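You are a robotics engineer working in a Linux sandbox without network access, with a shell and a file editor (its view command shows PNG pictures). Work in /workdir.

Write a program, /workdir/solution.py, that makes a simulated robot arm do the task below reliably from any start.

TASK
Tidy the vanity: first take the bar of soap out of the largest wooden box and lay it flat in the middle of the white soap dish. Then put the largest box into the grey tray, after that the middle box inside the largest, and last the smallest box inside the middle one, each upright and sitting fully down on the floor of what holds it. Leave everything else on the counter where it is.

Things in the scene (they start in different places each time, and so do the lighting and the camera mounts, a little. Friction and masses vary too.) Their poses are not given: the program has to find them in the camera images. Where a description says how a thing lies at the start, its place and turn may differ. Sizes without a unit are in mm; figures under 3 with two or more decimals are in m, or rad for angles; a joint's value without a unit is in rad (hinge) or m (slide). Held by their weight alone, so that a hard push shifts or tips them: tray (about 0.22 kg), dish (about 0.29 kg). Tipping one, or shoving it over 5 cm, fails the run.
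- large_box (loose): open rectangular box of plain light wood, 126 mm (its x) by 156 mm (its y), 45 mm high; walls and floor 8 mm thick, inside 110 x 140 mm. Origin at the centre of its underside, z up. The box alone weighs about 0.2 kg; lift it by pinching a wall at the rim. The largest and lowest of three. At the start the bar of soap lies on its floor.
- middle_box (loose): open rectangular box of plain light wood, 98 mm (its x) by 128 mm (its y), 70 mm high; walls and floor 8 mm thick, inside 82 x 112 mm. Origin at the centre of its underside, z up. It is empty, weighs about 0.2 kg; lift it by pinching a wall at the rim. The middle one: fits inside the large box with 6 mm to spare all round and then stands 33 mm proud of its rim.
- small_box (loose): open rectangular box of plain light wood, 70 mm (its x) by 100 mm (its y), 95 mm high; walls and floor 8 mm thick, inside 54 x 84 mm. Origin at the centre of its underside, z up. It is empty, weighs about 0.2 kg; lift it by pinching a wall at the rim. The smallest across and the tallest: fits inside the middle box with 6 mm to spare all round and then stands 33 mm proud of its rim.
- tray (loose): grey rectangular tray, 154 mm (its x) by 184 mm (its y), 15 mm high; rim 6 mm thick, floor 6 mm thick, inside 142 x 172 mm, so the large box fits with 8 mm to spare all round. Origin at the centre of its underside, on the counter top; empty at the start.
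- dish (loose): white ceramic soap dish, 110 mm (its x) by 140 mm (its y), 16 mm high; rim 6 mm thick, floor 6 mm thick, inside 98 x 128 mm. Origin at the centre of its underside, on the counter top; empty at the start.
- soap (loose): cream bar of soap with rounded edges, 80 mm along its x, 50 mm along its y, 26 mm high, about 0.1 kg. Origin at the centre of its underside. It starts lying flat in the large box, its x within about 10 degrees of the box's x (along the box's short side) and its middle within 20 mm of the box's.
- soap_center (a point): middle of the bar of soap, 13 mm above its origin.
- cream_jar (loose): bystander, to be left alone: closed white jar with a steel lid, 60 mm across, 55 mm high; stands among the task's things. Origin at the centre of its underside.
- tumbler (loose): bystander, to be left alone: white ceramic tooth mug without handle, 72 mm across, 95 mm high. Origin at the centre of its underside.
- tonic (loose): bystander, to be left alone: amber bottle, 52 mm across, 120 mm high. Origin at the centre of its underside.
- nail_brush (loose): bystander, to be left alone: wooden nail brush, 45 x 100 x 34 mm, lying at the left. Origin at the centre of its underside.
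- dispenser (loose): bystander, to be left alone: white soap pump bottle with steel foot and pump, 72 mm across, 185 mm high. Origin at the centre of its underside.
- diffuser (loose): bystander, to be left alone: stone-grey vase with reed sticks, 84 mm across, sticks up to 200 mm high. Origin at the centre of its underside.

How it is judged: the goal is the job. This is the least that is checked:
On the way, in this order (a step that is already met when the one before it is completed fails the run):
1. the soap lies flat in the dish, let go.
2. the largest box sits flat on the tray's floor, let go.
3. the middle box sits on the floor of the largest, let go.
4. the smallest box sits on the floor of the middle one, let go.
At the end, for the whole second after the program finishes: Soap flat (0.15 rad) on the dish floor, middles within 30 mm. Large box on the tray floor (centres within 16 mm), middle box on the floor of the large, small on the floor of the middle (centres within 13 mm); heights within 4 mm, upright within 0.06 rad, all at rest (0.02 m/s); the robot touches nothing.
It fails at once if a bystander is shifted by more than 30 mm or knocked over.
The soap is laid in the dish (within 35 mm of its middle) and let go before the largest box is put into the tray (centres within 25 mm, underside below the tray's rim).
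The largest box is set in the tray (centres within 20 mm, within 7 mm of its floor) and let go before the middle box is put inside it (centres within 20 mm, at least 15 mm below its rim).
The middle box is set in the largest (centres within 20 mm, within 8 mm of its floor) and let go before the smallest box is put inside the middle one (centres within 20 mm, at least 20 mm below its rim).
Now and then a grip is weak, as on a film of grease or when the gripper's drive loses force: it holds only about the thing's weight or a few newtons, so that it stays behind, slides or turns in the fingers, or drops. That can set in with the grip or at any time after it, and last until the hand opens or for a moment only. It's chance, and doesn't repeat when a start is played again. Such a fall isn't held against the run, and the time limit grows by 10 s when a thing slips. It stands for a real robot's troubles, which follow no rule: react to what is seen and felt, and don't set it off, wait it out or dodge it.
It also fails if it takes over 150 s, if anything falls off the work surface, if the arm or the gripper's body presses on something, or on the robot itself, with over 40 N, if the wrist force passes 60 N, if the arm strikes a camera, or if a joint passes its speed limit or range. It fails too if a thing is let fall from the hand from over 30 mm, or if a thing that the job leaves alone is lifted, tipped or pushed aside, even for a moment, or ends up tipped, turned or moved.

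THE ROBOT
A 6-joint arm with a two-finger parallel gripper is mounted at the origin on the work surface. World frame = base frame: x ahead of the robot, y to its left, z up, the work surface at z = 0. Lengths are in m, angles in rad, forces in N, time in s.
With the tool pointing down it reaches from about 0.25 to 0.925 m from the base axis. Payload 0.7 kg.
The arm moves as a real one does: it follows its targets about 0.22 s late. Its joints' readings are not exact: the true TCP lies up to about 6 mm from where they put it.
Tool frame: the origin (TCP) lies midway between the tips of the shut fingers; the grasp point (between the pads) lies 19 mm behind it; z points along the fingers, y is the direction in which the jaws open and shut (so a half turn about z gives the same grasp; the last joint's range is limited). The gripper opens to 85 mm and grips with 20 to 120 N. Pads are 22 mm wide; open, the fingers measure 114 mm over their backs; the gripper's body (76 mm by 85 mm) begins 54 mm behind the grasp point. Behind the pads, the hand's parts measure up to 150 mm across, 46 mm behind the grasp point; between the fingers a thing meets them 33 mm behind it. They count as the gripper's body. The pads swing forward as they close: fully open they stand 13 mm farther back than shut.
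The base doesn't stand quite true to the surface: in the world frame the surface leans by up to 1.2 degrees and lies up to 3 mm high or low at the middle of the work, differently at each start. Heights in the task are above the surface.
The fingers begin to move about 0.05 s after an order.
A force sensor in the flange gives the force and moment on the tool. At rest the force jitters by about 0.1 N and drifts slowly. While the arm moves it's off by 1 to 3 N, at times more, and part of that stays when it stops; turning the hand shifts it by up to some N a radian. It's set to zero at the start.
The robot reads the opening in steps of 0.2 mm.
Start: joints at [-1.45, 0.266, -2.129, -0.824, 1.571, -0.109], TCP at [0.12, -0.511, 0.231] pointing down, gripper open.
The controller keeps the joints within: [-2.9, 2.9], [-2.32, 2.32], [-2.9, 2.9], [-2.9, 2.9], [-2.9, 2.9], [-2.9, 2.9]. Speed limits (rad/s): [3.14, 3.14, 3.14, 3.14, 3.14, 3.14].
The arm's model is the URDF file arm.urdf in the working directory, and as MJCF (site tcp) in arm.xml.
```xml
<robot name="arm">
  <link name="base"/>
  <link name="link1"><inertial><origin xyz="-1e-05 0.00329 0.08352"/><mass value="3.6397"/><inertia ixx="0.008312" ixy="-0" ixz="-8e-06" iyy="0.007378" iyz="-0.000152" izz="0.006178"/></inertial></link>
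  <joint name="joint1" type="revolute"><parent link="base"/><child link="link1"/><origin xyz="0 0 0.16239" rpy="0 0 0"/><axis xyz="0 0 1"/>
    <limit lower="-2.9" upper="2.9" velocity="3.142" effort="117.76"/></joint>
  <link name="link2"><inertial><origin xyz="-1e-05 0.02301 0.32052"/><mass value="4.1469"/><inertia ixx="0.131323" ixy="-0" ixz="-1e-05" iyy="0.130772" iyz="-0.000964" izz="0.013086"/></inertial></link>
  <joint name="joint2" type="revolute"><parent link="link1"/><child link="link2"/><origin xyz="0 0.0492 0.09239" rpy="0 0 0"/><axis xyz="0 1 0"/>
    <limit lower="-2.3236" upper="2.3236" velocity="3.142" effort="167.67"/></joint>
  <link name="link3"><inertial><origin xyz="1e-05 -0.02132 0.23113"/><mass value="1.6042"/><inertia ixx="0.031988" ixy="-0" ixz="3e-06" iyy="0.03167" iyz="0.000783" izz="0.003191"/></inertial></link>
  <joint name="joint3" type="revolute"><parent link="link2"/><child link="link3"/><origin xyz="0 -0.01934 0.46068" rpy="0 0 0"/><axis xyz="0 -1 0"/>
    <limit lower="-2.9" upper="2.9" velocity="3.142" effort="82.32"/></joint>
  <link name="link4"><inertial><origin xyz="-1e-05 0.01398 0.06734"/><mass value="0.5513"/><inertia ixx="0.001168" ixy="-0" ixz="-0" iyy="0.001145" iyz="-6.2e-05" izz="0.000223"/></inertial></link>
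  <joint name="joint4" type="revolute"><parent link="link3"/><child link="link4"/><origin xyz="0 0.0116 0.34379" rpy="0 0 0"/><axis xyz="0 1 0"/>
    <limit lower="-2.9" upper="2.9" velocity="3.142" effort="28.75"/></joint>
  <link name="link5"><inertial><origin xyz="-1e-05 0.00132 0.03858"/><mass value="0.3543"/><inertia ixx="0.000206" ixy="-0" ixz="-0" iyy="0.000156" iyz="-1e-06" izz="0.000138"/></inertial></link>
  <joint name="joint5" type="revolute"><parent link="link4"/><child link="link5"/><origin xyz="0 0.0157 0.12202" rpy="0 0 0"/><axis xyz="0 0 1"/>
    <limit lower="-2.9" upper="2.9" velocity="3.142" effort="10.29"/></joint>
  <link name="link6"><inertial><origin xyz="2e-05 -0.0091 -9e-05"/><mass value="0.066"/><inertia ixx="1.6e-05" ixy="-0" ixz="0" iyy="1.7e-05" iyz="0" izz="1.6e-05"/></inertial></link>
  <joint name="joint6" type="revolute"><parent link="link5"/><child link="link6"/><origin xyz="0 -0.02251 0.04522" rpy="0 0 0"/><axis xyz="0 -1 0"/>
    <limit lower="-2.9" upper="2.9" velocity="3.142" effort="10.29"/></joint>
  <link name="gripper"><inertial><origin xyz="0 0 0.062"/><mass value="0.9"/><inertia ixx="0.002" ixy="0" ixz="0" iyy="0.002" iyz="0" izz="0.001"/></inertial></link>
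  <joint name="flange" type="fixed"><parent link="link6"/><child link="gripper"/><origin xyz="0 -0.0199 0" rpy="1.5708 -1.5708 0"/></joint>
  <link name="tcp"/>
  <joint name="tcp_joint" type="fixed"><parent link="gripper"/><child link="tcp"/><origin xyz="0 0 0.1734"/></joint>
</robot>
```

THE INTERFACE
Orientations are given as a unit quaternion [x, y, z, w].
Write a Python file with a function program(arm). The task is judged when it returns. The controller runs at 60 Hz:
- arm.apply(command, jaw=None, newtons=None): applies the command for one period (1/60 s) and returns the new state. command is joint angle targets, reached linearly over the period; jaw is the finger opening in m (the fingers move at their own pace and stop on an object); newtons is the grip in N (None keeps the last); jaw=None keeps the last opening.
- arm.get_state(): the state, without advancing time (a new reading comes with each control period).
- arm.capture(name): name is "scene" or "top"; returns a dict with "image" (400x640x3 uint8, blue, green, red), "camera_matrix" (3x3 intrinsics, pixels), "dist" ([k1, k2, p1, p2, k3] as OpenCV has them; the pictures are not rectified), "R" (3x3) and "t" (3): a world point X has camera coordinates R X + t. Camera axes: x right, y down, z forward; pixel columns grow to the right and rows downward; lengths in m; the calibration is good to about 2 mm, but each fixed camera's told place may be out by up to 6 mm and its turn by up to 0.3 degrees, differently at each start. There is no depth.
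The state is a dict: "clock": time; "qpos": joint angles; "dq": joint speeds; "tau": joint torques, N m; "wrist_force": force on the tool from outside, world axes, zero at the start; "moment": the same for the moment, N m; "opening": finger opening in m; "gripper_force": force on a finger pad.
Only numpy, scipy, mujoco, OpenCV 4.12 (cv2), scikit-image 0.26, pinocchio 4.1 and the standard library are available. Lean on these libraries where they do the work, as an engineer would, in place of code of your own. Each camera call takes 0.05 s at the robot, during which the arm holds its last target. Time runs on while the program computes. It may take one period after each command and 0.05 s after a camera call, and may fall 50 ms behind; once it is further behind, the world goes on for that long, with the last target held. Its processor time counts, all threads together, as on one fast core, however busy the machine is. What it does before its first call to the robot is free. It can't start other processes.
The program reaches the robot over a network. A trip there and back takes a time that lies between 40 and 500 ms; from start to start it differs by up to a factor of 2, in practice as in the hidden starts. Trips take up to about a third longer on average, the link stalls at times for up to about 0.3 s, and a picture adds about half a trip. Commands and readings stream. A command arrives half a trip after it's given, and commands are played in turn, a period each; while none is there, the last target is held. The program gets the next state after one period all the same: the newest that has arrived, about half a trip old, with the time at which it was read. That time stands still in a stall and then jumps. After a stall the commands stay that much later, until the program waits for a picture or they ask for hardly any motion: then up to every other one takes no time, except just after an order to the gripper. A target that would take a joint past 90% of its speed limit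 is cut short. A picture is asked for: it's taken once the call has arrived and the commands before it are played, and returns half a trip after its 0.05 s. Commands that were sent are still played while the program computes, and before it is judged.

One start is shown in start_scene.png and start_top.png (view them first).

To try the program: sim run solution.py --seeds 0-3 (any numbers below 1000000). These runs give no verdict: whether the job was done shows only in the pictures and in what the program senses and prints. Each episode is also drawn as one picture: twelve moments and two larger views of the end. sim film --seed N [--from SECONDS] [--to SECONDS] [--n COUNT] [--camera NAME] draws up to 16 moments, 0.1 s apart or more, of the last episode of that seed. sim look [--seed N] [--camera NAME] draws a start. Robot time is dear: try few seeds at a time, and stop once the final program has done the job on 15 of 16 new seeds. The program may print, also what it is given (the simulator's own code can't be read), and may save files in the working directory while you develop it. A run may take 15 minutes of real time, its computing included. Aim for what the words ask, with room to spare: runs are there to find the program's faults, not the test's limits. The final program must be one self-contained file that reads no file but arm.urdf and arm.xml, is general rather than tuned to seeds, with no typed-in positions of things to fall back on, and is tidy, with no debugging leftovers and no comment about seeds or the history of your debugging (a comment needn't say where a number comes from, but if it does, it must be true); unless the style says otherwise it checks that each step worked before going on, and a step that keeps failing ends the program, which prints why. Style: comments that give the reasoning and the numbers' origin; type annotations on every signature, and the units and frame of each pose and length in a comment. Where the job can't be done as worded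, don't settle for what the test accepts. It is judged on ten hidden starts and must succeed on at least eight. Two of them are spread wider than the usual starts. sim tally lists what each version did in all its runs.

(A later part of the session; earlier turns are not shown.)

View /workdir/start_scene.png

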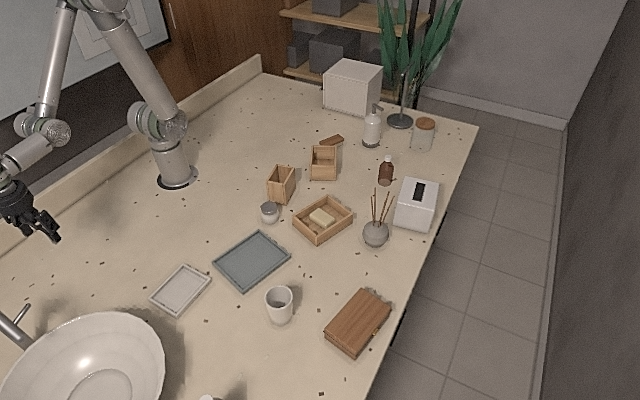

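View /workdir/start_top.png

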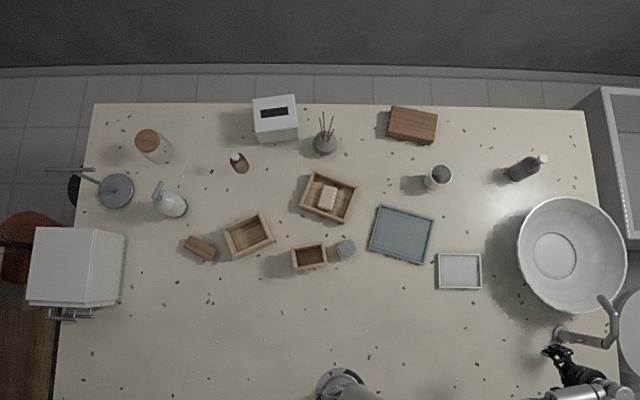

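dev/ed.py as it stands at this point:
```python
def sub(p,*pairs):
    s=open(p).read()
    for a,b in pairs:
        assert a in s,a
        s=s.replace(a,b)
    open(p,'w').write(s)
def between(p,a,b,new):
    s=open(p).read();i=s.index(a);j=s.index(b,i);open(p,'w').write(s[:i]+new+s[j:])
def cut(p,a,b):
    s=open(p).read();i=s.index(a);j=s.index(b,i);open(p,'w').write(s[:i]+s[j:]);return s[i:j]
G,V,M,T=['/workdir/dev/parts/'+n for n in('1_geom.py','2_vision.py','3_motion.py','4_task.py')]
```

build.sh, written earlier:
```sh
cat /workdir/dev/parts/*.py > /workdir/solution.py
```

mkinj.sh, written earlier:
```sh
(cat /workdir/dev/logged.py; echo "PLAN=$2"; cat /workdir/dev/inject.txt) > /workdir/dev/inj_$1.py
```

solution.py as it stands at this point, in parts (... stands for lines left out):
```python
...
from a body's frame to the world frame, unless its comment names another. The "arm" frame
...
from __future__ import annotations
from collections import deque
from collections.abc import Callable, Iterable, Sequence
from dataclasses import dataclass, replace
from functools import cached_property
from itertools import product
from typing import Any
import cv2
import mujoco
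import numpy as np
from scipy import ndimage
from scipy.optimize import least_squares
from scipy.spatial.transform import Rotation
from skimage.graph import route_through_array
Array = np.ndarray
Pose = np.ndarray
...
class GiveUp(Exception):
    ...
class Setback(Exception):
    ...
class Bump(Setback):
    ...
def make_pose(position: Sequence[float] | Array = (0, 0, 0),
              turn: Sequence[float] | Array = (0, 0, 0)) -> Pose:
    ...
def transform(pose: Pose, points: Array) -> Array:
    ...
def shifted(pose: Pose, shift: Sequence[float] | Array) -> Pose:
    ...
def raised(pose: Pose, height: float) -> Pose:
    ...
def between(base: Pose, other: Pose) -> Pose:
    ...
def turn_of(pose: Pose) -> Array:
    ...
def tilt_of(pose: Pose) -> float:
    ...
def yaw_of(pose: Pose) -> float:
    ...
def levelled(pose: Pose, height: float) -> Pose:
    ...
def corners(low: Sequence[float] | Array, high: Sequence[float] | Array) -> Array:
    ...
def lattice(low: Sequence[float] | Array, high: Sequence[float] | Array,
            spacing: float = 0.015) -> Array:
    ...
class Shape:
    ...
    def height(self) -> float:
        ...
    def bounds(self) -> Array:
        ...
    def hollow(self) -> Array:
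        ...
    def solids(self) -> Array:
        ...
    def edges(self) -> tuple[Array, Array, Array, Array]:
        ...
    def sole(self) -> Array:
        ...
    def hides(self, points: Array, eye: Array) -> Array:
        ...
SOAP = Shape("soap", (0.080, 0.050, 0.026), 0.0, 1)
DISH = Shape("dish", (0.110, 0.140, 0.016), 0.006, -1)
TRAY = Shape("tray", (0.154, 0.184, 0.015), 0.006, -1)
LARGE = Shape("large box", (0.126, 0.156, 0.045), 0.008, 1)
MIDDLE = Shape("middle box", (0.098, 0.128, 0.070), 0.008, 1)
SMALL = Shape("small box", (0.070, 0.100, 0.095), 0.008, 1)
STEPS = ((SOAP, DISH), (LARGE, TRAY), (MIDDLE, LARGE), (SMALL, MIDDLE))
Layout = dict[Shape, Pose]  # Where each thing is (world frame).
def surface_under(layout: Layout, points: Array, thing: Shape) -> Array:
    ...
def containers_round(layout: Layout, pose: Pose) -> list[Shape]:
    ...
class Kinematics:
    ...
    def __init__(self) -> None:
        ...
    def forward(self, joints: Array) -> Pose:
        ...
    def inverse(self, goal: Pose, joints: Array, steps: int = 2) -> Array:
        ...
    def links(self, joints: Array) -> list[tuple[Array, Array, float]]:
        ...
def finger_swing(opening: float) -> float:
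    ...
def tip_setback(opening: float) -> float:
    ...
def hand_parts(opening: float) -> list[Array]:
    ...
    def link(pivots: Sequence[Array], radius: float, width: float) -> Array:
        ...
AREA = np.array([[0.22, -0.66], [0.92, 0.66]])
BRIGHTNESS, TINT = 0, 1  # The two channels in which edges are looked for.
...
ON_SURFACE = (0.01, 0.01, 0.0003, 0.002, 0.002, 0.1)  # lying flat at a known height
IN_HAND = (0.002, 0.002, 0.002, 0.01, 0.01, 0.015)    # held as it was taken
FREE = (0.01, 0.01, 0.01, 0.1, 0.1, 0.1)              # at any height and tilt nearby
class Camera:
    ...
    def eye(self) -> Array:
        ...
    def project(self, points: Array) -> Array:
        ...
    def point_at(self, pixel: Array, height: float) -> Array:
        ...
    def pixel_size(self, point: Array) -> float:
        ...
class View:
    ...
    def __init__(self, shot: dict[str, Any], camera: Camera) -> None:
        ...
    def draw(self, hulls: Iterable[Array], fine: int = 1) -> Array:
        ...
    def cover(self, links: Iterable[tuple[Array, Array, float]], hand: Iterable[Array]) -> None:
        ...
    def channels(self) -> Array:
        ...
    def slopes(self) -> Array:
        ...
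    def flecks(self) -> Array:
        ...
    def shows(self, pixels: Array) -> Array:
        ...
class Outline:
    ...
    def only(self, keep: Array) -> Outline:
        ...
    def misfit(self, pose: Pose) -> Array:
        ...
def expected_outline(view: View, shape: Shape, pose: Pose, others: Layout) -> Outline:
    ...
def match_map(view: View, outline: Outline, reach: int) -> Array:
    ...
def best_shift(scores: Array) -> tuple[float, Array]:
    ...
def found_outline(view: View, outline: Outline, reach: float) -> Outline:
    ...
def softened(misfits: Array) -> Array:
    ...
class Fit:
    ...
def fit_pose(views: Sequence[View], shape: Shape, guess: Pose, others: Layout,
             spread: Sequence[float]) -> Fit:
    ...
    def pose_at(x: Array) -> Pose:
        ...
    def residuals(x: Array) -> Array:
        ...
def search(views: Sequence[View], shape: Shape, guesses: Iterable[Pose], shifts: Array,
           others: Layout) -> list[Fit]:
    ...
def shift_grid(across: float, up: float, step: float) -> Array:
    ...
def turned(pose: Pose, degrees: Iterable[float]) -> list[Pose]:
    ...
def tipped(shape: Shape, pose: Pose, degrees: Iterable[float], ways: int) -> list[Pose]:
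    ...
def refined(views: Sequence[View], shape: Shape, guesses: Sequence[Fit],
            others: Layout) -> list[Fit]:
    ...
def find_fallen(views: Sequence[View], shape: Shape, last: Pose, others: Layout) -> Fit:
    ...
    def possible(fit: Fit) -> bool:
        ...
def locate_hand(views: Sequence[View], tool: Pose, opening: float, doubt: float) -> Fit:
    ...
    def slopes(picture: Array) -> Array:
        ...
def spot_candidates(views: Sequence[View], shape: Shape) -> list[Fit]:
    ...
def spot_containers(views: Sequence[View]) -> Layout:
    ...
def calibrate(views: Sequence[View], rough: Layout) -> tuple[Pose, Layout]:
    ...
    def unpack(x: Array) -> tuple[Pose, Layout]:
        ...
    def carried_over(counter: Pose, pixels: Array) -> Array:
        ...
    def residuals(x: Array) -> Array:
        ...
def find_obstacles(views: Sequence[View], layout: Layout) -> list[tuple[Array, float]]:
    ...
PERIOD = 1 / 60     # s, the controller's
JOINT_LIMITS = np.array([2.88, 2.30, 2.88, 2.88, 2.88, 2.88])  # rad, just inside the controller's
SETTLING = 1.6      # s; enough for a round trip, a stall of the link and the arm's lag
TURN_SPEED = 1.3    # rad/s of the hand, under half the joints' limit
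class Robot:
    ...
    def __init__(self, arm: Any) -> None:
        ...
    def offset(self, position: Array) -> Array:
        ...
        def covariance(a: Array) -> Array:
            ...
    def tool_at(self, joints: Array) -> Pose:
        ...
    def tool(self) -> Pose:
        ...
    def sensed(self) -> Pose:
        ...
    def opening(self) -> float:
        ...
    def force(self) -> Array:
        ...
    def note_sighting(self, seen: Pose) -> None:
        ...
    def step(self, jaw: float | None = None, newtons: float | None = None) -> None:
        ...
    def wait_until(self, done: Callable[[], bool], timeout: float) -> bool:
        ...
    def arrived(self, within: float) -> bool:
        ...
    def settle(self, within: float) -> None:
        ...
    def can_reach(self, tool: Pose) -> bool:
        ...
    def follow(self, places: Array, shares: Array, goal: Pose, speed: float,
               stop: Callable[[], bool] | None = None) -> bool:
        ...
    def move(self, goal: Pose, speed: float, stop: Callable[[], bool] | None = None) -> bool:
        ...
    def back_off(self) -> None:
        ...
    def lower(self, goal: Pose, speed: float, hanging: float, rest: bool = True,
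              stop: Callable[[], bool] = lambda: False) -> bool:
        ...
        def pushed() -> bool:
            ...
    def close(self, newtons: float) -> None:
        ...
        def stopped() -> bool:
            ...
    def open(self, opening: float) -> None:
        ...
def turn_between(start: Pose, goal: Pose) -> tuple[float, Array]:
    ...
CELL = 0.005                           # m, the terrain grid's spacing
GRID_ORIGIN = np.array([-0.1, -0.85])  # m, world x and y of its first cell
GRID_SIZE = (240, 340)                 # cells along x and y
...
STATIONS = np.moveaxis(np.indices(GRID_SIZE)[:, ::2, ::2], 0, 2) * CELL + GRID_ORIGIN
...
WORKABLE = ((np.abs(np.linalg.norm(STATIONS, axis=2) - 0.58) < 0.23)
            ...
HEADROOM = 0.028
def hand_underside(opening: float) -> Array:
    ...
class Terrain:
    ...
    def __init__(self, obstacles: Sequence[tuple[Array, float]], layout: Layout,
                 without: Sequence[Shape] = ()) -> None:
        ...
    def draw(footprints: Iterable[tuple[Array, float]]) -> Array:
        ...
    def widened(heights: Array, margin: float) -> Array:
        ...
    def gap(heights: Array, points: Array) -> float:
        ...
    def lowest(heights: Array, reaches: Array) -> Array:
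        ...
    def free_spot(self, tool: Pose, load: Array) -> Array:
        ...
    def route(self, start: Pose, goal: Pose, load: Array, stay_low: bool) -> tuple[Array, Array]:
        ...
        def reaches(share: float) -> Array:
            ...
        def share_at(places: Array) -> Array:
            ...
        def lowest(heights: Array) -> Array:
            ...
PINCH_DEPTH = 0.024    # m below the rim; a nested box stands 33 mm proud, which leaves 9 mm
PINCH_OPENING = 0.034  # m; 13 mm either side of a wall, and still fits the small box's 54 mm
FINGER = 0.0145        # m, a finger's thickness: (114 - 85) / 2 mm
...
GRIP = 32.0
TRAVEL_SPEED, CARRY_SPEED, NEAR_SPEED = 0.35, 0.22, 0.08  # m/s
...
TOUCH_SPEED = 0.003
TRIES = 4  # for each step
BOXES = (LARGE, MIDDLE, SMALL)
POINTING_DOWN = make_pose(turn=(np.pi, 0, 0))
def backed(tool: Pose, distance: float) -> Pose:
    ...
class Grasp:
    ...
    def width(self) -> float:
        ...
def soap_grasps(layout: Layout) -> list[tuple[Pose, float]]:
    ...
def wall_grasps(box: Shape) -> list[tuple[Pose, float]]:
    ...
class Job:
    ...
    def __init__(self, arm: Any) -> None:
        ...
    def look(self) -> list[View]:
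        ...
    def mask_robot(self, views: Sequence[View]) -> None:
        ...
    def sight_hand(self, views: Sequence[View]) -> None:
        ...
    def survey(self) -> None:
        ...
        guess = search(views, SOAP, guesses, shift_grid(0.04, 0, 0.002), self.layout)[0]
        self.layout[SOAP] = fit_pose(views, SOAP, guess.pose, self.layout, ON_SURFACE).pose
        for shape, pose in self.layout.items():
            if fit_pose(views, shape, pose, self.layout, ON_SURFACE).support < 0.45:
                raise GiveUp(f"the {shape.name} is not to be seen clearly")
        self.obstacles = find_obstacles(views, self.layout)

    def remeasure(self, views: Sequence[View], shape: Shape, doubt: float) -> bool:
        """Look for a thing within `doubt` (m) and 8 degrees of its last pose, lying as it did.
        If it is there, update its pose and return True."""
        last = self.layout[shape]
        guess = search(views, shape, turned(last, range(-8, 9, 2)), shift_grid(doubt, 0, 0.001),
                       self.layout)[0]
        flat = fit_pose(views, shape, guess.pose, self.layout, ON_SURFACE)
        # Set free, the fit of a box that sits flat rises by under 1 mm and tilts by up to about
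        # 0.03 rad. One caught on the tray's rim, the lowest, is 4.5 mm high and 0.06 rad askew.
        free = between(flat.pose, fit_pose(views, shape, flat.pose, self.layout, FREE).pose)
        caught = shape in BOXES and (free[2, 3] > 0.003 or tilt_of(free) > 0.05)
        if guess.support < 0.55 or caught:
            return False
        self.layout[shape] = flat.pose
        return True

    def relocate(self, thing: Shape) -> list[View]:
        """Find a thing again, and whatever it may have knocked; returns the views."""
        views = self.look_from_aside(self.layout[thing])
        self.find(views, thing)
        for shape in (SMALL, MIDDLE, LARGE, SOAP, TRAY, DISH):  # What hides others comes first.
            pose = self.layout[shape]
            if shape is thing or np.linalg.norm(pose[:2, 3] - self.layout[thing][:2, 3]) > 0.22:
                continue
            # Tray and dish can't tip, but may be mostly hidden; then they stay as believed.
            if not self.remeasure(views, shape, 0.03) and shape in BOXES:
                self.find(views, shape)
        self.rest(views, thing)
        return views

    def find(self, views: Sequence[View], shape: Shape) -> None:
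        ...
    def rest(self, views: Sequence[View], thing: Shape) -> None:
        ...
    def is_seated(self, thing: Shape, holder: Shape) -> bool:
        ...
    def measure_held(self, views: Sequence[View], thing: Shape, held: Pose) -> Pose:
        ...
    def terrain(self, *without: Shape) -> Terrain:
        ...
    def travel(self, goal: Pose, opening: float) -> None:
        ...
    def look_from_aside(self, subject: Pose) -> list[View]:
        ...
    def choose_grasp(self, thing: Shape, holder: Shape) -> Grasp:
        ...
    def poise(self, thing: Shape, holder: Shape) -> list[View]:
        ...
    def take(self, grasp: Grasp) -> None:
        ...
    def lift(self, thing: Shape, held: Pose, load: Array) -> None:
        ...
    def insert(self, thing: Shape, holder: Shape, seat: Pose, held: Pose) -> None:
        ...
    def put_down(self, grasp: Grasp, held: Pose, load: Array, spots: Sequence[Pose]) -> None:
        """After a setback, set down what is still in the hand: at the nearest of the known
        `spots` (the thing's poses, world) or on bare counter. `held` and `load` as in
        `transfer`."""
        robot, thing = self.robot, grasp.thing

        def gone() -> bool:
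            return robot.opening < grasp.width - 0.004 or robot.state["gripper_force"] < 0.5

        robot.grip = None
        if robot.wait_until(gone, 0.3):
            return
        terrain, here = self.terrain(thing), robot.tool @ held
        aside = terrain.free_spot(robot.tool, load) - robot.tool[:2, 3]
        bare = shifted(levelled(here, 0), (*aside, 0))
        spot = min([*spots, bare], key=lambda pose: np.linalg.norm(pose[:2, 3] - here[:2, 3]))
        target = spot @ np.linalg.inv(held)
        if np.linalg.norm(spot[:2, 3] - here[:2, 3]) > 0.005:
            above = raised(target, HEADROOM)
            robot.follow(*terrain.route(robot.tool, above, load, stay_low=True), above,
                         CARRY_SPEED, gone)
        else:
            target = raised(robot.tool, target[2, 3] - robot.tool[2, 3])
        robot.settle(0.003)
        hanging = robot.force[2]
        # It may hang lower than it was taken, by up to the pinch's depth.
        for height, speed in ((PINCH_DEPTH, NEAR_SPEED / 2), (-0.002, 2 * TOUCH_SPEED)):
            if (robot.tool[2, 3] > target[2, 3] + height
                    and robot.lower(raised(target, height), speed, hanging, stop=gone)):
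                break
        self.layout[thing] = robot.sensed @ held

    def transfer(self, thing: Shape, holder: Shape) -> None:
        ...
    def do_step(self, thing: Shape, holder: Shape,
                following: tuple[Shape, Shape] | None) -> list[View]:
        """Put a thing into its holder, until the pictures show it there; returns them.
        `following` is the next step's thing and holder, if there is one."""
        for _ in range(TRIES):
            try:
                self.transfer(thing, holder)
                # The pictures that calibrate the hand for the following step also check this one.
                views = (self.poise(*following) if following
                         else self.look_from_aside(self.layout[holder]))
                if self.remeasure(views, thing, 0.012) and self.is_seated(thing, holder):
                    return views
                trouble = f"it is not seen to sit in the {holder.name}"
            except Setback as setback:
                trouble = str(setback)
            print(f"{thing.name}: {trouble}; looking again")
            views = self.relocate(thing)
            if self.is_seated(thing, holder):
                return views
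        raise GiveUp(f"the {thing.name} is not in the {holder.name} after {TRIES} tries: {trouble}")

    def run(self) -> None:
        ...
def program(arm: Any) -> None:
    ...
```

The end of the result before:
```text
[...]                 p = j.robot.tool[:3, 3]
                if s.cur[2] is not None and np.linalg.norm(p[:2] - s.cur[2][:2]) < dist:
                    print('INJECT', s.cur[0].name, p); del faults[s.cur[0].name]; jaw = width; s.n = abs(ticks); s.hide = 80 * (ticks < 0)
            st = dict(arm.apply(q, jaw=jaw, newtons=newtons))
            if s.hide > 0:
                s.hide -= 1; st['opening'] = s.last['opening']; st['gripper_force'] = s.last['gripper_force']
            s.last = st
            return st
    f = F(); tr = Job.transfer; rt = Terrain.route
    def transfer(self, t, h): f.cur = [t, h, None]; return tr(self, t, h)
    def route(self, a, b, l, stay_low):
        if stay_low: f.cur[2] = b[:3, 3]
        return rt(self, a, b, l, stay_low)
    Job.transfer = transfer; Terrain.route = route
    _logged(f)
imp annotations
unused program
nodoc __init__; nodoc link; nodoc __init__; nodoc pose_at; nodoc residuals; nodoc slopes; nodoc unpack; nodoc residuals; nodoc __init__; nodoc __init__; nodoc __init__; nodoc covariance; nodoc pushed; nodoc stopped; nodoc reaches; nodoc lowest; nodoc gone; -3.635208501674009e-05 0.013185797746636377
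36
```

```bash
cd /workdir; sh dev/mkinj.sh c "{'middle box':(0.2,0.0085,-4)}"; sh dev/mkinj.sh d "{'small box':(0.03,0.013,12)}"; sim run dev/inj_c.py --seeds 11 2>&1 | cut -c1-220; sim run dev/inj_d.py --seeds 12 2>&1 | cut -c1-220
```

```text
seed 11: ran (120.49 s, 3.67 s of it while the program computed)
  peaks (forces smoothed over 0.04 s; joint_speed as a share of its limit): {'wrist_N': 33.38, 'joint_speed': 0.39}
  printed:
    9.6 hand [0.51 0.29 0.08] [-7.25 -3.25 -1.25] [0.48 0.68]
    14.0 closed 0.0493 34.8
    16.0 lifted [0.08 0.05] 0.103
    22.7 hand [ 0.66 -0.17  0.05] [-1.25  0.75  0.25] [0.7  0.61]
    27.2 touch 1.72
    34.2 hand [0.47 0.33 0.09] [ 0.5  -1.25  1.75] [0.66 0.74]
    34.2 remeasure soap 0.834 0.732 [-2.55 -0.01  0.06] 0.116 free [0.1  0.78 0.65] 0.0602
    The soap is in the dish, 2.5 mm off its middle.
    37.6 closed 0.00743 34.5
    39.1 lifted [0.05 0.06] 0.119
    45.6 hand [ 0.41 -0.25  0.06] [0.5  1.5  0.75] [0.63 0.62]
    45.6 held 0.769 [-1.72  2.85 -0.3 ] [ 0.37  0.04 -0.24] best 0.775 [-2.49  3.37 -0.43] [ 0.96  0.52 -0.34]
    50.8 touch -0.716
    56.5 hand [ 0.38 -0.01  0.11] [ 0.75 -0.25  2.5 ] [0.6  0.73]
    56.5 remeasure large box 0.887 0.738 [ 0.92 -0.44 -0.25] 0.107 free [-0.75  0.1  -1.21] 0.0111
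    The large box is in the tray, 1.0 mm off its middle.
    60.0 closed 0.00727 34.5
    61.5 lifted [0.07 0.12] 0.125
    INJECT middle box [ 0.38 -0.05  0.12]
    66.1 hand [ 0.42 -0.24  0.12] [ 0.25  0.   -0.25] [0.56 0.69]
    66.1 held 0.145 [-2.39  0.71 -1.3 ] [-0.03 -0.06  0.04] best 0.853 [ -6.06   0.43 -24.47] [ 0.3   4.   -0.25]
    66.1 SETBACK it has shifted too far in the fingers
    66.5 put down [ 0.46 -0.23  0.01] [ 0.46 -0.23  0.08] 0.00648 32.2
    middle box: it has shifted too far in the fingers; looking again
    76.5 fallen middle box 0.899 [ 464.82 -228.8    12.98] 0.00534 [ -0.36   1.68 -21.65]
    76.5 remeasure large box 0.783 0.692 [ 0.46 -0.54  0.05] -0.258 free [ 0.94 -0.88 -0.24] 0.0219
    76.5 remeasure soap 0.844 0.75 [0.21 0.09 0.07] -0.0373 free [0.4  0.39 1.63] 0.0114
    76.5 remeasure tray 0.624 0.734 [ 0.41  0.39 -0.05] -0.106 free [0.01 1.61 1.6 ] 0.0466
    76.5 remeasure dish 0.902 1 [-0.01  0.   -0.17] -0.0416 free [-0.07  0.21 -0.86] 0.00401
    76.5 remeasure middle box 0.895 0.88 [ 0.3  -0.49 -0.15] 0.0113 free [-0.13  0.56 -0.66] 0.00516
    The middle box is in the large box, 0.9 mm off its middle.
    81.4 hand [0.55 0.1  0.14] [-0.5  1.  -3. ] [0.64 0.68]
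    84.7 closed 0.00727 34.8
    84.8 SETBACK the grip gave way (7.7 mm, 17 N)
    85.2 put down [ 0.58  0.1  -0.  ] [ 0.58  0.1  -0.  ] 0.00774 13.2
    small box: the grip gave way (7.7 mm, 17 N); looking again
    92.5 fallen small box 0.897 [574.98 102.94  -0.45] 0.00734 [-2.01 -0.58  0.26]
    92.5 remeasure small box 0.894 0.858 [-0.54 -0.34 -0.02] -0.0694 free [ 0.54  0.1  -0.45] 0.00698
    97.2 hand [0.54 0.1  0.14] [ 0.25  0.   -0.5 ] [0.61 0.69]
    100.5 closed 0.00727 34.8
    102.0 lifted [0.1  0.18] 0.183
    107.0 hand [ 0.44 -0.24  0.18] [ 0.5 -0.5  0. ] [0.51 0.65]
    107.0 held 0.94 [-0.47  0.25 -1.16] [ 0.01 -0.15  0.08] best 0.943 [ 0.33  0.35 -1.4 ] [-0.09 -0.65  0.21]
    112.6 touch 0.105
    118.7 remeasure small box 0.932 0.892 [ 0.81 -0.21 -0.04] -0.755 free [ 1.27  0.98 -0.19] 0.0162
    The small box is in the middle box, 0.8 mm off its middle.
    118.7 remeasure soap 0.834 0.732 [ 0.06 -0.48  0.06] -0.678 free [-0.19  0.7   1.18] 0.0755
    The vanity is tidy.
    log 91739
seed 11 drawn, picture: /workdir/pics/film_49_11.png
1 run
seed 12: ran (124.08 s, 5.92 s of it while the program computed)
  peaks (forces smoothed over 0.04 s; joint_speed as a share of its limit): {'wrist_N': 17.99, 'joint_speed': 0.42}
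  printed:
    9.2 hand [0.46 0.1  0.08] [-0.25  0.75 -2.75] [0.46 0.39]
    13.7 closed 0.0495 33.8
    15.8 lifted [0.08 0.05] 0.0779
    21.5 hand [ 0.56 -0.4   0.05] [-2.    2.   -0.75] [0.64 0.57]
    26.4 touch 1.14
    33.0 hand [0.41 0.11 0.09] [ 0.    0.25 -0.5 ] [0.56 0.53]
    33.0 remeasure soap 0.839 0.638 [ 4.51 -2.52 -0.02] 1.97 free [1.41 4.6  0.4 ] 0.14
    The soap is in the dish, 5.2 mm off its middle.
    36.7 closed 0.00743 35.1
    38.3 lifted [0.05 0.06] 0.119
    43.1 hand [ 0.56 -0.2   0.06] [ 0.75 -0.25 -1.  ] [0.47 0.5 ]
    43.1 held 0.835 [-0.89  0.03 -0.99] [-0.    0.1  -0.32] best 0.838 [-1.37 -0.1  -0.93] [-0.05  0.61 -0.32]
    48.4 touch -0.586
    54.4 hand [0.63 0.06 0.11] [ 0.25  0.   -0.5 ] [0.43 0.43]
    54.4 remeasure large box 0.85 0.869 [ 1.04 -0.49 -0.16] -0.0897 free [-0.12 -0.46 -0.81] 0.0108
    The large box is in the tray, 1.1 mm off its middle.
    57.8 closed 0.00743 34.7
    59.3 lifted [0.07 0.12] 0.125
    63.9 hand [ 0.57 -0.2   0.12] [ 0.75 -0.25  0.5 ] [0.43 0.49]
    63.9 held 0.628 [-1.02 -0.41 -0.35] [ 0.15 -0.11 -0.18] best 0.623 [-1.75  1.16 -0.53] [ 1.19  0.18 -0.4 ]
    69.6 touch -0.373
    76.1 hand [0.4  0.28 0.14] [ 0.5  1.  -3.5] [0.43 0.61]
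    76.1 remeasure middle box 0.76 0.812 [ 1.31  0.18 -0.06] -0.236 free [ 0.86  0.29 -0.37] 0.0128
    The middle box is in the large box, 1.3 mm off its middle.
    79.6 closed 0.00727 34.8
    81.2 lifted [0.1  0.18] 0.183
    INJECT small box [ 0.59 -0.17  0.18]
    84.7 SETBACK the grip gave way (8.7 mm, 0 N)
    small box: the grip gave way (8.7 mm, 0 N); looking again
    91.3 fallen small box 0.896 [ 614.07 -163.9    62.63] 0.77 [ -6.24 -30.18 -52.67]
    91.3 remeasure middle box 0.73 0.814 [-0.7  7.4 -0. ] -0.748 free [ 0.72 -0.65 -0.17] 0.0112
    91.3 remeasure large box 0.763 0.785 [ 0.32 -2.46 -0.01] -0.00804 free [ 2.19  0.41 -1.87] 0.0529
    91.3 fallen large box 0.78 [ 622.5  -200.09    3.24] 0.0829 [ 4.46 -0.84 -2.6 ]
    91.3 remeasure tray 0.54 0.754 [-0.23  0.14 -0.1 ] 0.132 free [-0.1   1.27 -1.04] 0.0225
    100.0 hand [ 0.59 -0.26  0.16] [-0.75 -0.25 -1.75] [0.67 0.59]
    103.4 closed 0.00743 35.3
    106.9 lifted [0.22 0.18] 0.218
    110.5 hand [ 0.59 -0.19  0.18] [ 0.25 -0.5   0.25] [0.37 0.48]
    110.5 held 0.848 [-0.75  0.24  0.43] [-0.04 -0.07  0.01] best 0.85 [-1.53  0.87  0.45] [ 0.3  0.3 -0.1]
    115.8 touch 1.06
    122.2 remeasure small box 0.902 1 [ 0.6  -0.39 -0.06] -0.495 free [-1.03  1.28 -0.25] 0.0165
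    The small box is in the middle box, 0.7 mm off its middle.
    122.2 remeasure soap 0.838 0.724 [-4.71  1.28  0.03] -1.07 free [ 1.38  0.38 -0.  ] 0.16
    The vanity is tidy.
    log d1afd
seed 12 drawn, picture: /workdir/pics/film_50_12.png
1 run
```

```bash
cd /workdir/dev; python - <<'E'
from ed import *
between(T,"    def remeasure(","    def relocate(",'''    def remeasure(self, views: Sequence[View], shape: Shape, doubt: float) -> bool:
        """Look for a thing within `doubt` (m) and 8 degrees of its last pose, lying as it did.
        If it is there, update its pose and return True."""
        last = self.layout[shape]
        guess = search(views, shape, turned(last, range(-8, 9, 2)), shift_grid(doubt, 0, 0.001),
                       self.layout)[0]
        LOG('remeasure', shape.name, guess.support, (guess.pose - last)[:3, 3] * 1e3)
        if guess.support < 0.55:
            return False
        self.layout[shape] = fit_pose(views, shape, guess.pose, self.layout, ON_SURFACE).pose
        return True

    def is_caught(self, views: Sequence[View], thing: Shape) -> bool:
        """Whether a box that was measured as if it lay flat is in fact up on a rim.

        Set free, the fit of a box that sits flat rises by about 1 mm at most and tilts by up to
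        about 0.03 rad. One caught on the tray's rim, the lowest, is 4.5 mm high and 0.06 rad
        askew. The soap is too round for this test; near the dish's middle it can't touch a rim."""
        if thing is SOAP:
            return False
        flat = self.layout[thing]
        free = between(flat, fit_pose(views, thing, flat, self.layout, FREE).pose)
        LOG('free', free[:3, 3] * 1e3, tilt_of(free))
        return bool(free[2, 3] > 0.003 or tilt_of(free) > 0.05)

''')
sub(T,('''                if self.remeasure(views, thing, 0.012) and self.is_seated(thing, holder):
''','''                if (self.remeasure(views, thing, 0.012) and self.is_seated(thing, holder)
                        and not self.is_caught(views, thing)):
'''))
E
cd ..; sh dev/build.sh; awk 'length>100{print FNR": "length}' solution.py; sim run solution.py --seeds 200-203 2>&1 | cut -c1-220
```

View /workdir/pics/film_50_12.png

```text
seed 200: ran (97.12 s, 2.16 s of it while the program computed)
  peaks (forces smoothed over 0.04 s; joint_speed as a share of its limit): {'wrist_N': 19.21, 'joint_speed': 0.32}
  printed:
    The soap is in the dish, 1.8 mm off its middle.
    The large box is in the tray, 1.2 mm off its middle.
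    The middle box is in the large box, 0.2 mm off its middle.
    The small box is in the middle box, 0.5 mm off its middle.
    The vanity is tidy.
seed 201: ran (134.48 s, 3.02 s of it while the program computed)
  peaks (forces smoothed over 0.04 s; joint_speed as a share of its limit): {'wrist_N': 18.3, 'joint_speed': 0.26}
  printed:
    soap: the grip gave way (49.8 mm, 14 N); looking again
    soap: the grip gave way (49.6 mm, 18 N); looking again
    The soap is in the dish, 4.2 mm off its middle.
    The large box is in the tray, 1.2 mm off its middle.
    The middle box is in the large box, 1.0 mm off its middle.
    The small box is in the middle box, 0.6 mm off its middle.
    The vanity is tidy.
seed 202: ran (91.46 s, 2.48 s of it while the program computed)
  peaks (forces smoothed over 0.04 s; joint_speed as a share of its limit): {'wrist_N': 14.02, 'joint_speed': 0.6}
  printed:
    The soap is in the dish, 5.5 mm off its middle.
    The large box is in the tray, 1.0 mm off its middle.
    The middle box is in the large box, 0.3 mm off its middle.
    The small box is in the middle box, 0.8 mm off its middle.
    The vanity is tidy.
seed 203: ran (120.78 s, 2.35 s of it while the program computed)
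  peaks (forces smoothed over 0.04 s; joint_speed as a share of its limit): {'wrist_N': 41.0, 'joint_speed': 0.51}
  printed:
    The soap is in the dish, 3.0 mm off its middle.
    The large box is in the tray, 1.5 mm off its middle.
    middle box: the grip gave way (7.7 mm, 12 N); looking again
    The middle box is in the large box, 0.8 mm off its middle.
    The small box is in the middle box, 0.8 mm off its middle.
    The vanity is tidy.
seed 200 drawn, picture: /workdir/pics/film_54_200.png
seed 201 drawn, picture: /workdir/pics/film_54_201.png
seed 202 drawn, picture: /workdir/pics/film_54_202.png
seed 203 drawn, picture: /workdir/pics/film_54_203.png
4 run
```

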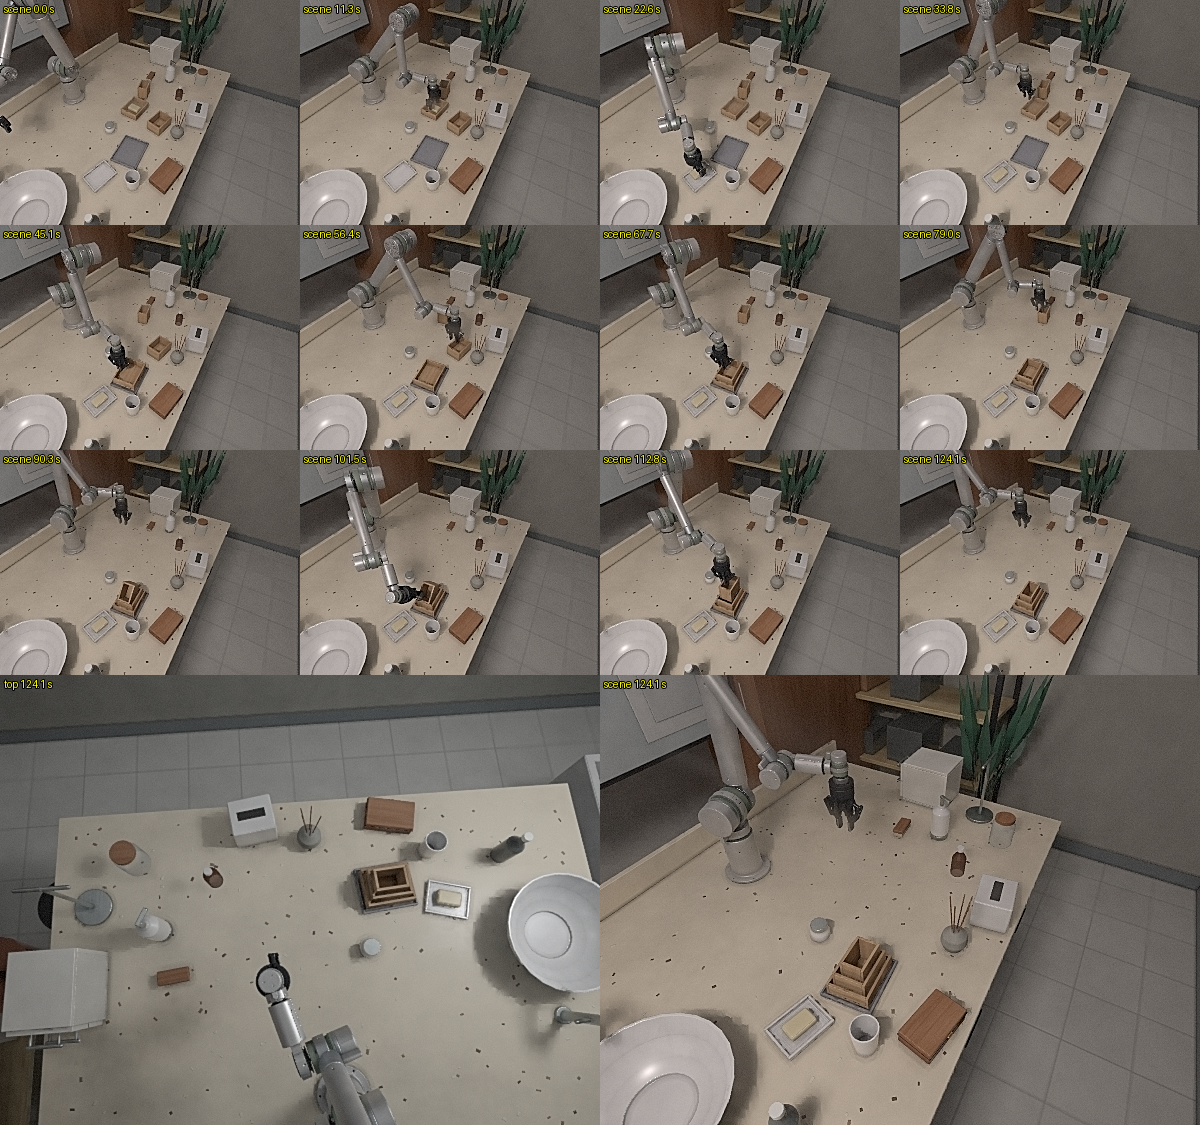

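View /workdir/pics/film_54_203.png

View /workdir/pics/film_54_201.png

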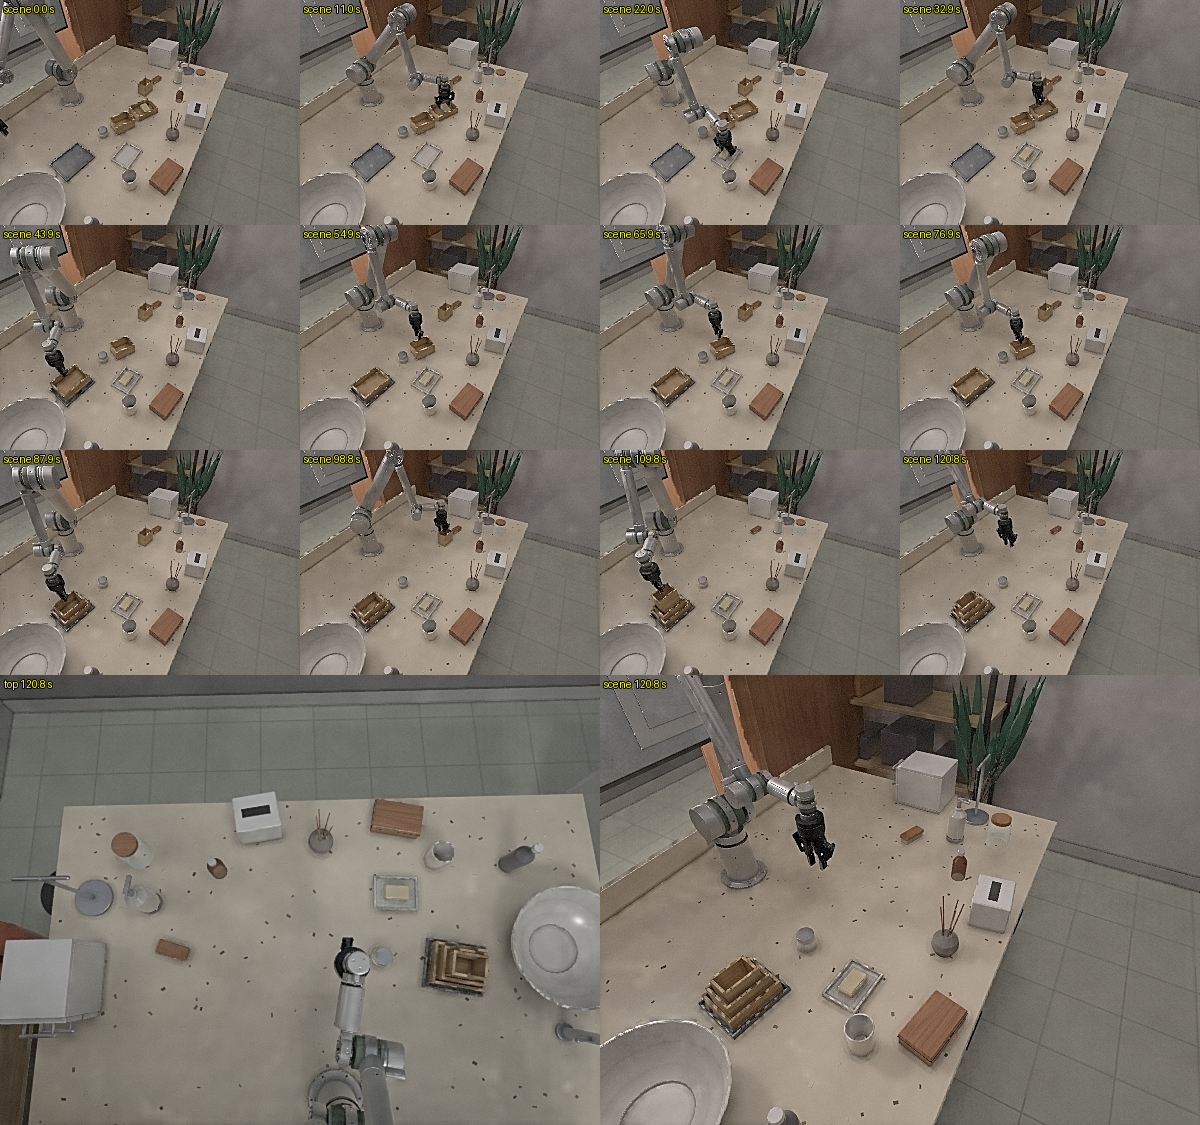

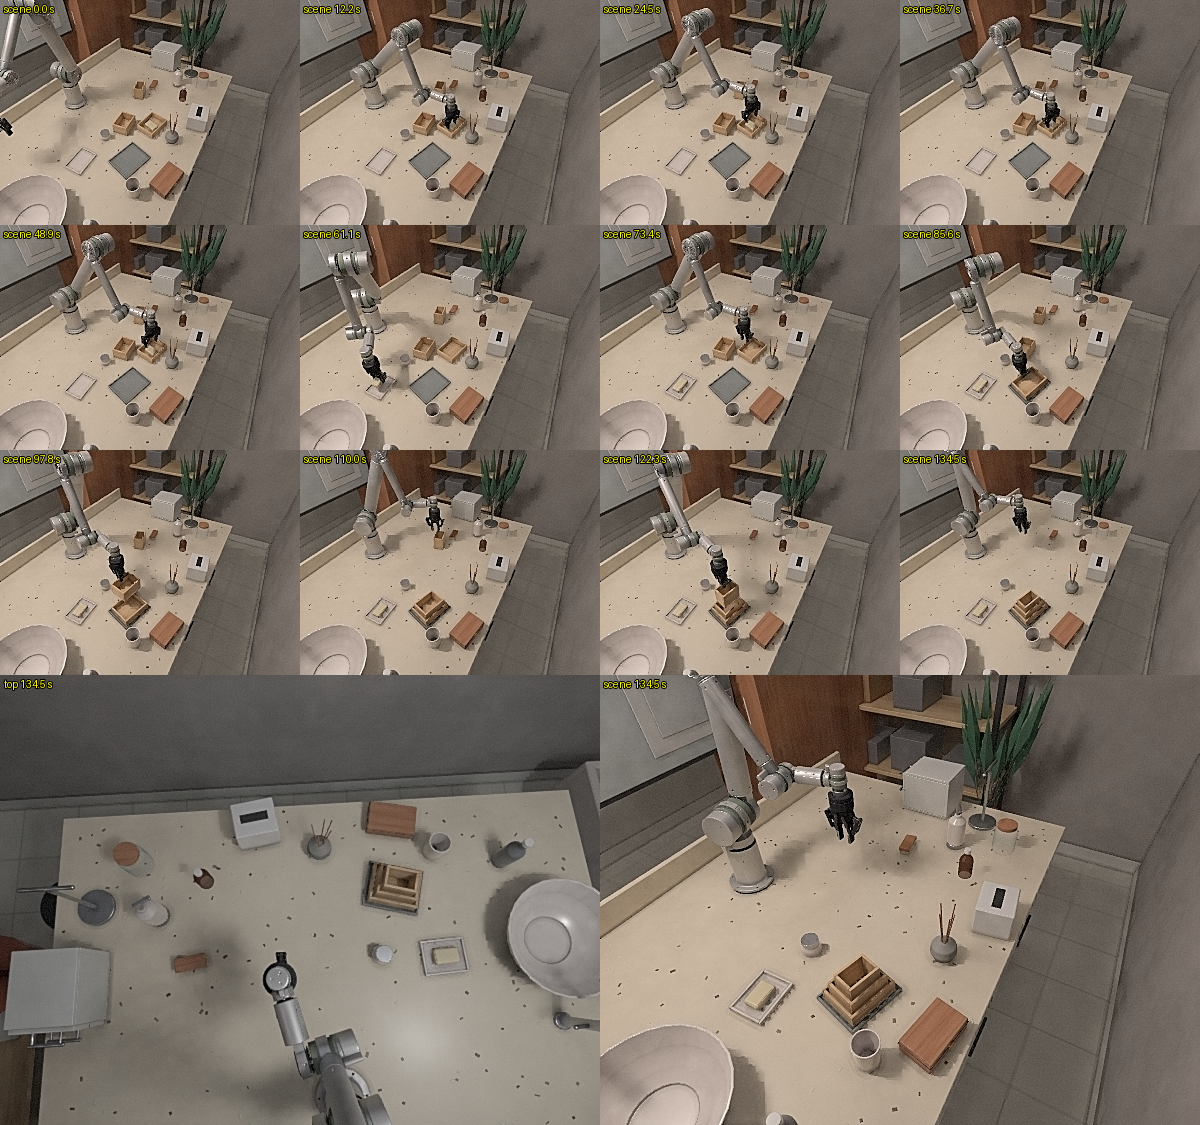

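```bash
cd /workdir; sim film --seed 203 --from 57.5 --to 66 --n 16 --camera scene
```

```text
picture: /workdir/pics/part_1_203.png
```

View /workdir/pics/part_1_203.png

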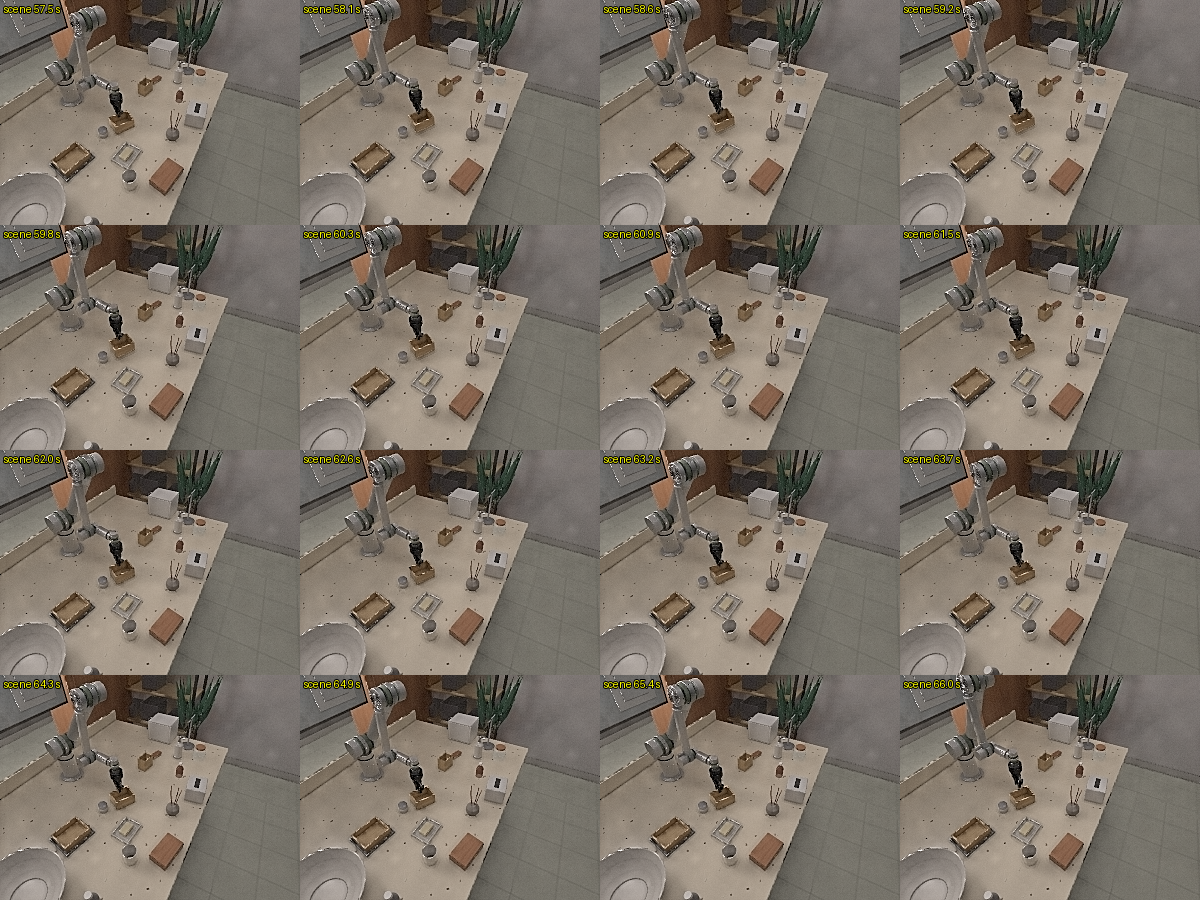

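```bash
cd /workdir/dev; python - <<'E'
from ed import *
sub(T,("(-0.002, 2 * TOUCH_SPEED)","(-0.002, 1.5 * TOUCH_SPEED)"),
("        # It may hang lower than it was taken, by up to the pinch's depth.\n","        # It may hang lower than it was taken, by up to the pinch's depth, so all of that is\n        # felt out: a little faster than a set-down, which keeps the press under about 40 N.\n"))
E
cd ..; sh dev/build.sh; awk 'length>100{print FNR": "length}' solution.py; md5sum solution.py; grep -n "#" solution.py | sed -n '1,400p' | cut -c1-130 | grep -i "score\|about\|mm" | head -80
```

```text
a0739b1c32b3dfce412de383965321d5  solution.py
144:            # A sharp bar 1.5 mm smaller all round has about the rounded bar's outline.
314:# How far a guessed pose may be out, in its own x, y, z (m) and turns about them (rad):
647:        if best.support > 0.78:  # A thing in plain view scores 0.75 to 0.95.
736:    # Standard deviations, about half the described limits: each camera's place (m) and turn
829:            # The vase's top is about as wide as the jar's, but darker.
851:        self.joints = np.array(self.state["qpos"], float)  # rad, the last command
907:        # A sound grip keeps its opening to 0.2 mm and its force to a tenth.
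1038:# and keep to the mapped part of the counter. Low down and nearer than about 0.34 m to the
1042:# m kept above everything passed over: more than a box can slide down in the pinch (24 mm)
1133:        # Going 50 mm higher than need be costs as much as three times the way.
1157:        # Be at height 20 mm early, as the arm lags and cuts corners, and climb at most 0.7:1.
1166:PINCH_DEPTH = 0.024    # m below the rim; a nested box stands 33 mm proud, which leaves 9 mm
1167:PINCH_OPENING = 0.034  # m; 13 mm either side of a wall, and still fits the small box's 54 mm
1168:FINGER = 0.0145        # m, a finger's thickness: (114 - 85) / 2 mm
1169:# N. A box's weight pries at the pads with up to about 8 N. Gripped no harder than this, a
1173:# m/s. The force is read up to 0.8 s late, and rises by some 8 N for each mm pressed on.
1206:        # Step outwards from the soap's side, in a strip as wide as a pad and 2 mm more.
1273:        if hand.support > 0.25:  # A hand in plain view scores 0.4 to 0.8.
1387:        sunk = expected[2, 3] - best.pose[2, 3]  # m; 14 mm leave 10 mm of wall in the pinch
1463:        # The soap leaves the fingers little room, so pause once they are 5 mm past the
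1464:        # large box's rim, which is 29 mm above where they stop.
1506:            # The force arrives too late to stop a fast move, so pause 5 mm past the rim,
1513:        if depth > 0.012:  # The heights are good to about 3 mm.
1543:        # felt out: a little faster than a set-down, which keeps the press under about 40 N.
```

```bash
cd /workdir/dev; python - <<'E'
from ed import *
sub(T,("scores 0.4 to 0.8.","scores about 0.35 to 0.8."),
("felt out: a little faster than a set-down, which keeps the press under about 40 N.","felt out, at 4.5 mm/s: by the figures at TOUCH_SPEED, that presses with about 30 N."),
('''# N. A box's weight pries at the pads with up to about 8 N. Gripped no harder than this, a
# thing that is pressed onto something slides in the fingers before the wrist's 60 N limit.''','''# N; four times the 8 N or so with which a box's weight pries at the pads. It is kept this
# light so that a thing pressed onto something slides in the fingers sooner.'''))
E
cd ..; sh dev/build.sh; awk 'length>100{print FNR": "length}' solution.py; md5sum solution.py; sim run solution.py --seeds 204-207 2>&1 | cut -c1-200
```

```text
d1f8e030c857320c1d7c6f4573d99702  solution.py
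seed 204: ran (89.93 s, 2.22 s of it while the program computed)
  peaks (forces smoothed over 0.04 s; joint_speed as a share of its limit): {'wrist_N': 15.98, 'joint_speed': 0.36}
  printed:
    The soap is in the dish, 3.6 mm off its middle.
    The large box is in the tray, 0.8 mm off its middle.
    The middle box is in the large box, 0.7 mm off its middle.
    The small box is in the middle box, 1.0 mm off its middle.
    The vanity is tidy.
seed 205: ran (98.95 s, 2.08 s of it while the program computed)
  peaks (forces smoothed over 0.04 s; joint_speed as a share of its limit): {'wrist_N': 20.56, 'joint_speed': 0.33}
  printed:
    The soap is in the dish, 8.3 mm off its middle.
    The large box is in the tray, 1.4 mm off its middle.
    The middle box is in the large box, 1.2 mm off its middle.
    The small box is in the middle box, 1.3 mm off its middle.
    The vanity is tidy.
seed 206: ran (93.71 s, 2.02 s of it while the program computed)
  peaks (forces smoothed over 0.04 s; joint_speed as a share of its limit): {'wrist_N': 11.78, 'joint_speed': 0.53}
  printed:
    The soap is in the dish, 3.1 mm off its middle.
    The large box is in the tray, 1.1 mm off its middle.
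    The middle box is in the large box, 0.4 mm off its middle.
    The small box is in the middle box, 0.9 mm off its middle.
    The vanity is tidy.
seed 207: ran (124.02 s, 2.48 s of it while the program computed)
  peaks (forces smoothed over 0.04 s; joint_speed as a share of its limit): {'wrist_N': 19.8, 'joint_speed': 0.44}
  printed:
    The soap is in the dish, 2.5 mm off its middle.
    The large box is in the tray, 1.3 mm off its middle.
    middle box: the grip gave way (7.6 mm, 21 N); looking again
    The middle box is in the large box, 0.8 mm off its middle.
    The small box is in the middle box, 1.3 mm off its middle.
    The vanity is tidy.
seed 204 drawn, picture: /workdir/pics/film_58_204.png
seed 205 drawn, picture: /workdir/pics/film_58_205.png
seed 206 drawn, picture: /workdir/pics/film_58_206.png
seed 207 drawn, picture: /workdir/pics/film_58_207.png
4 run
```

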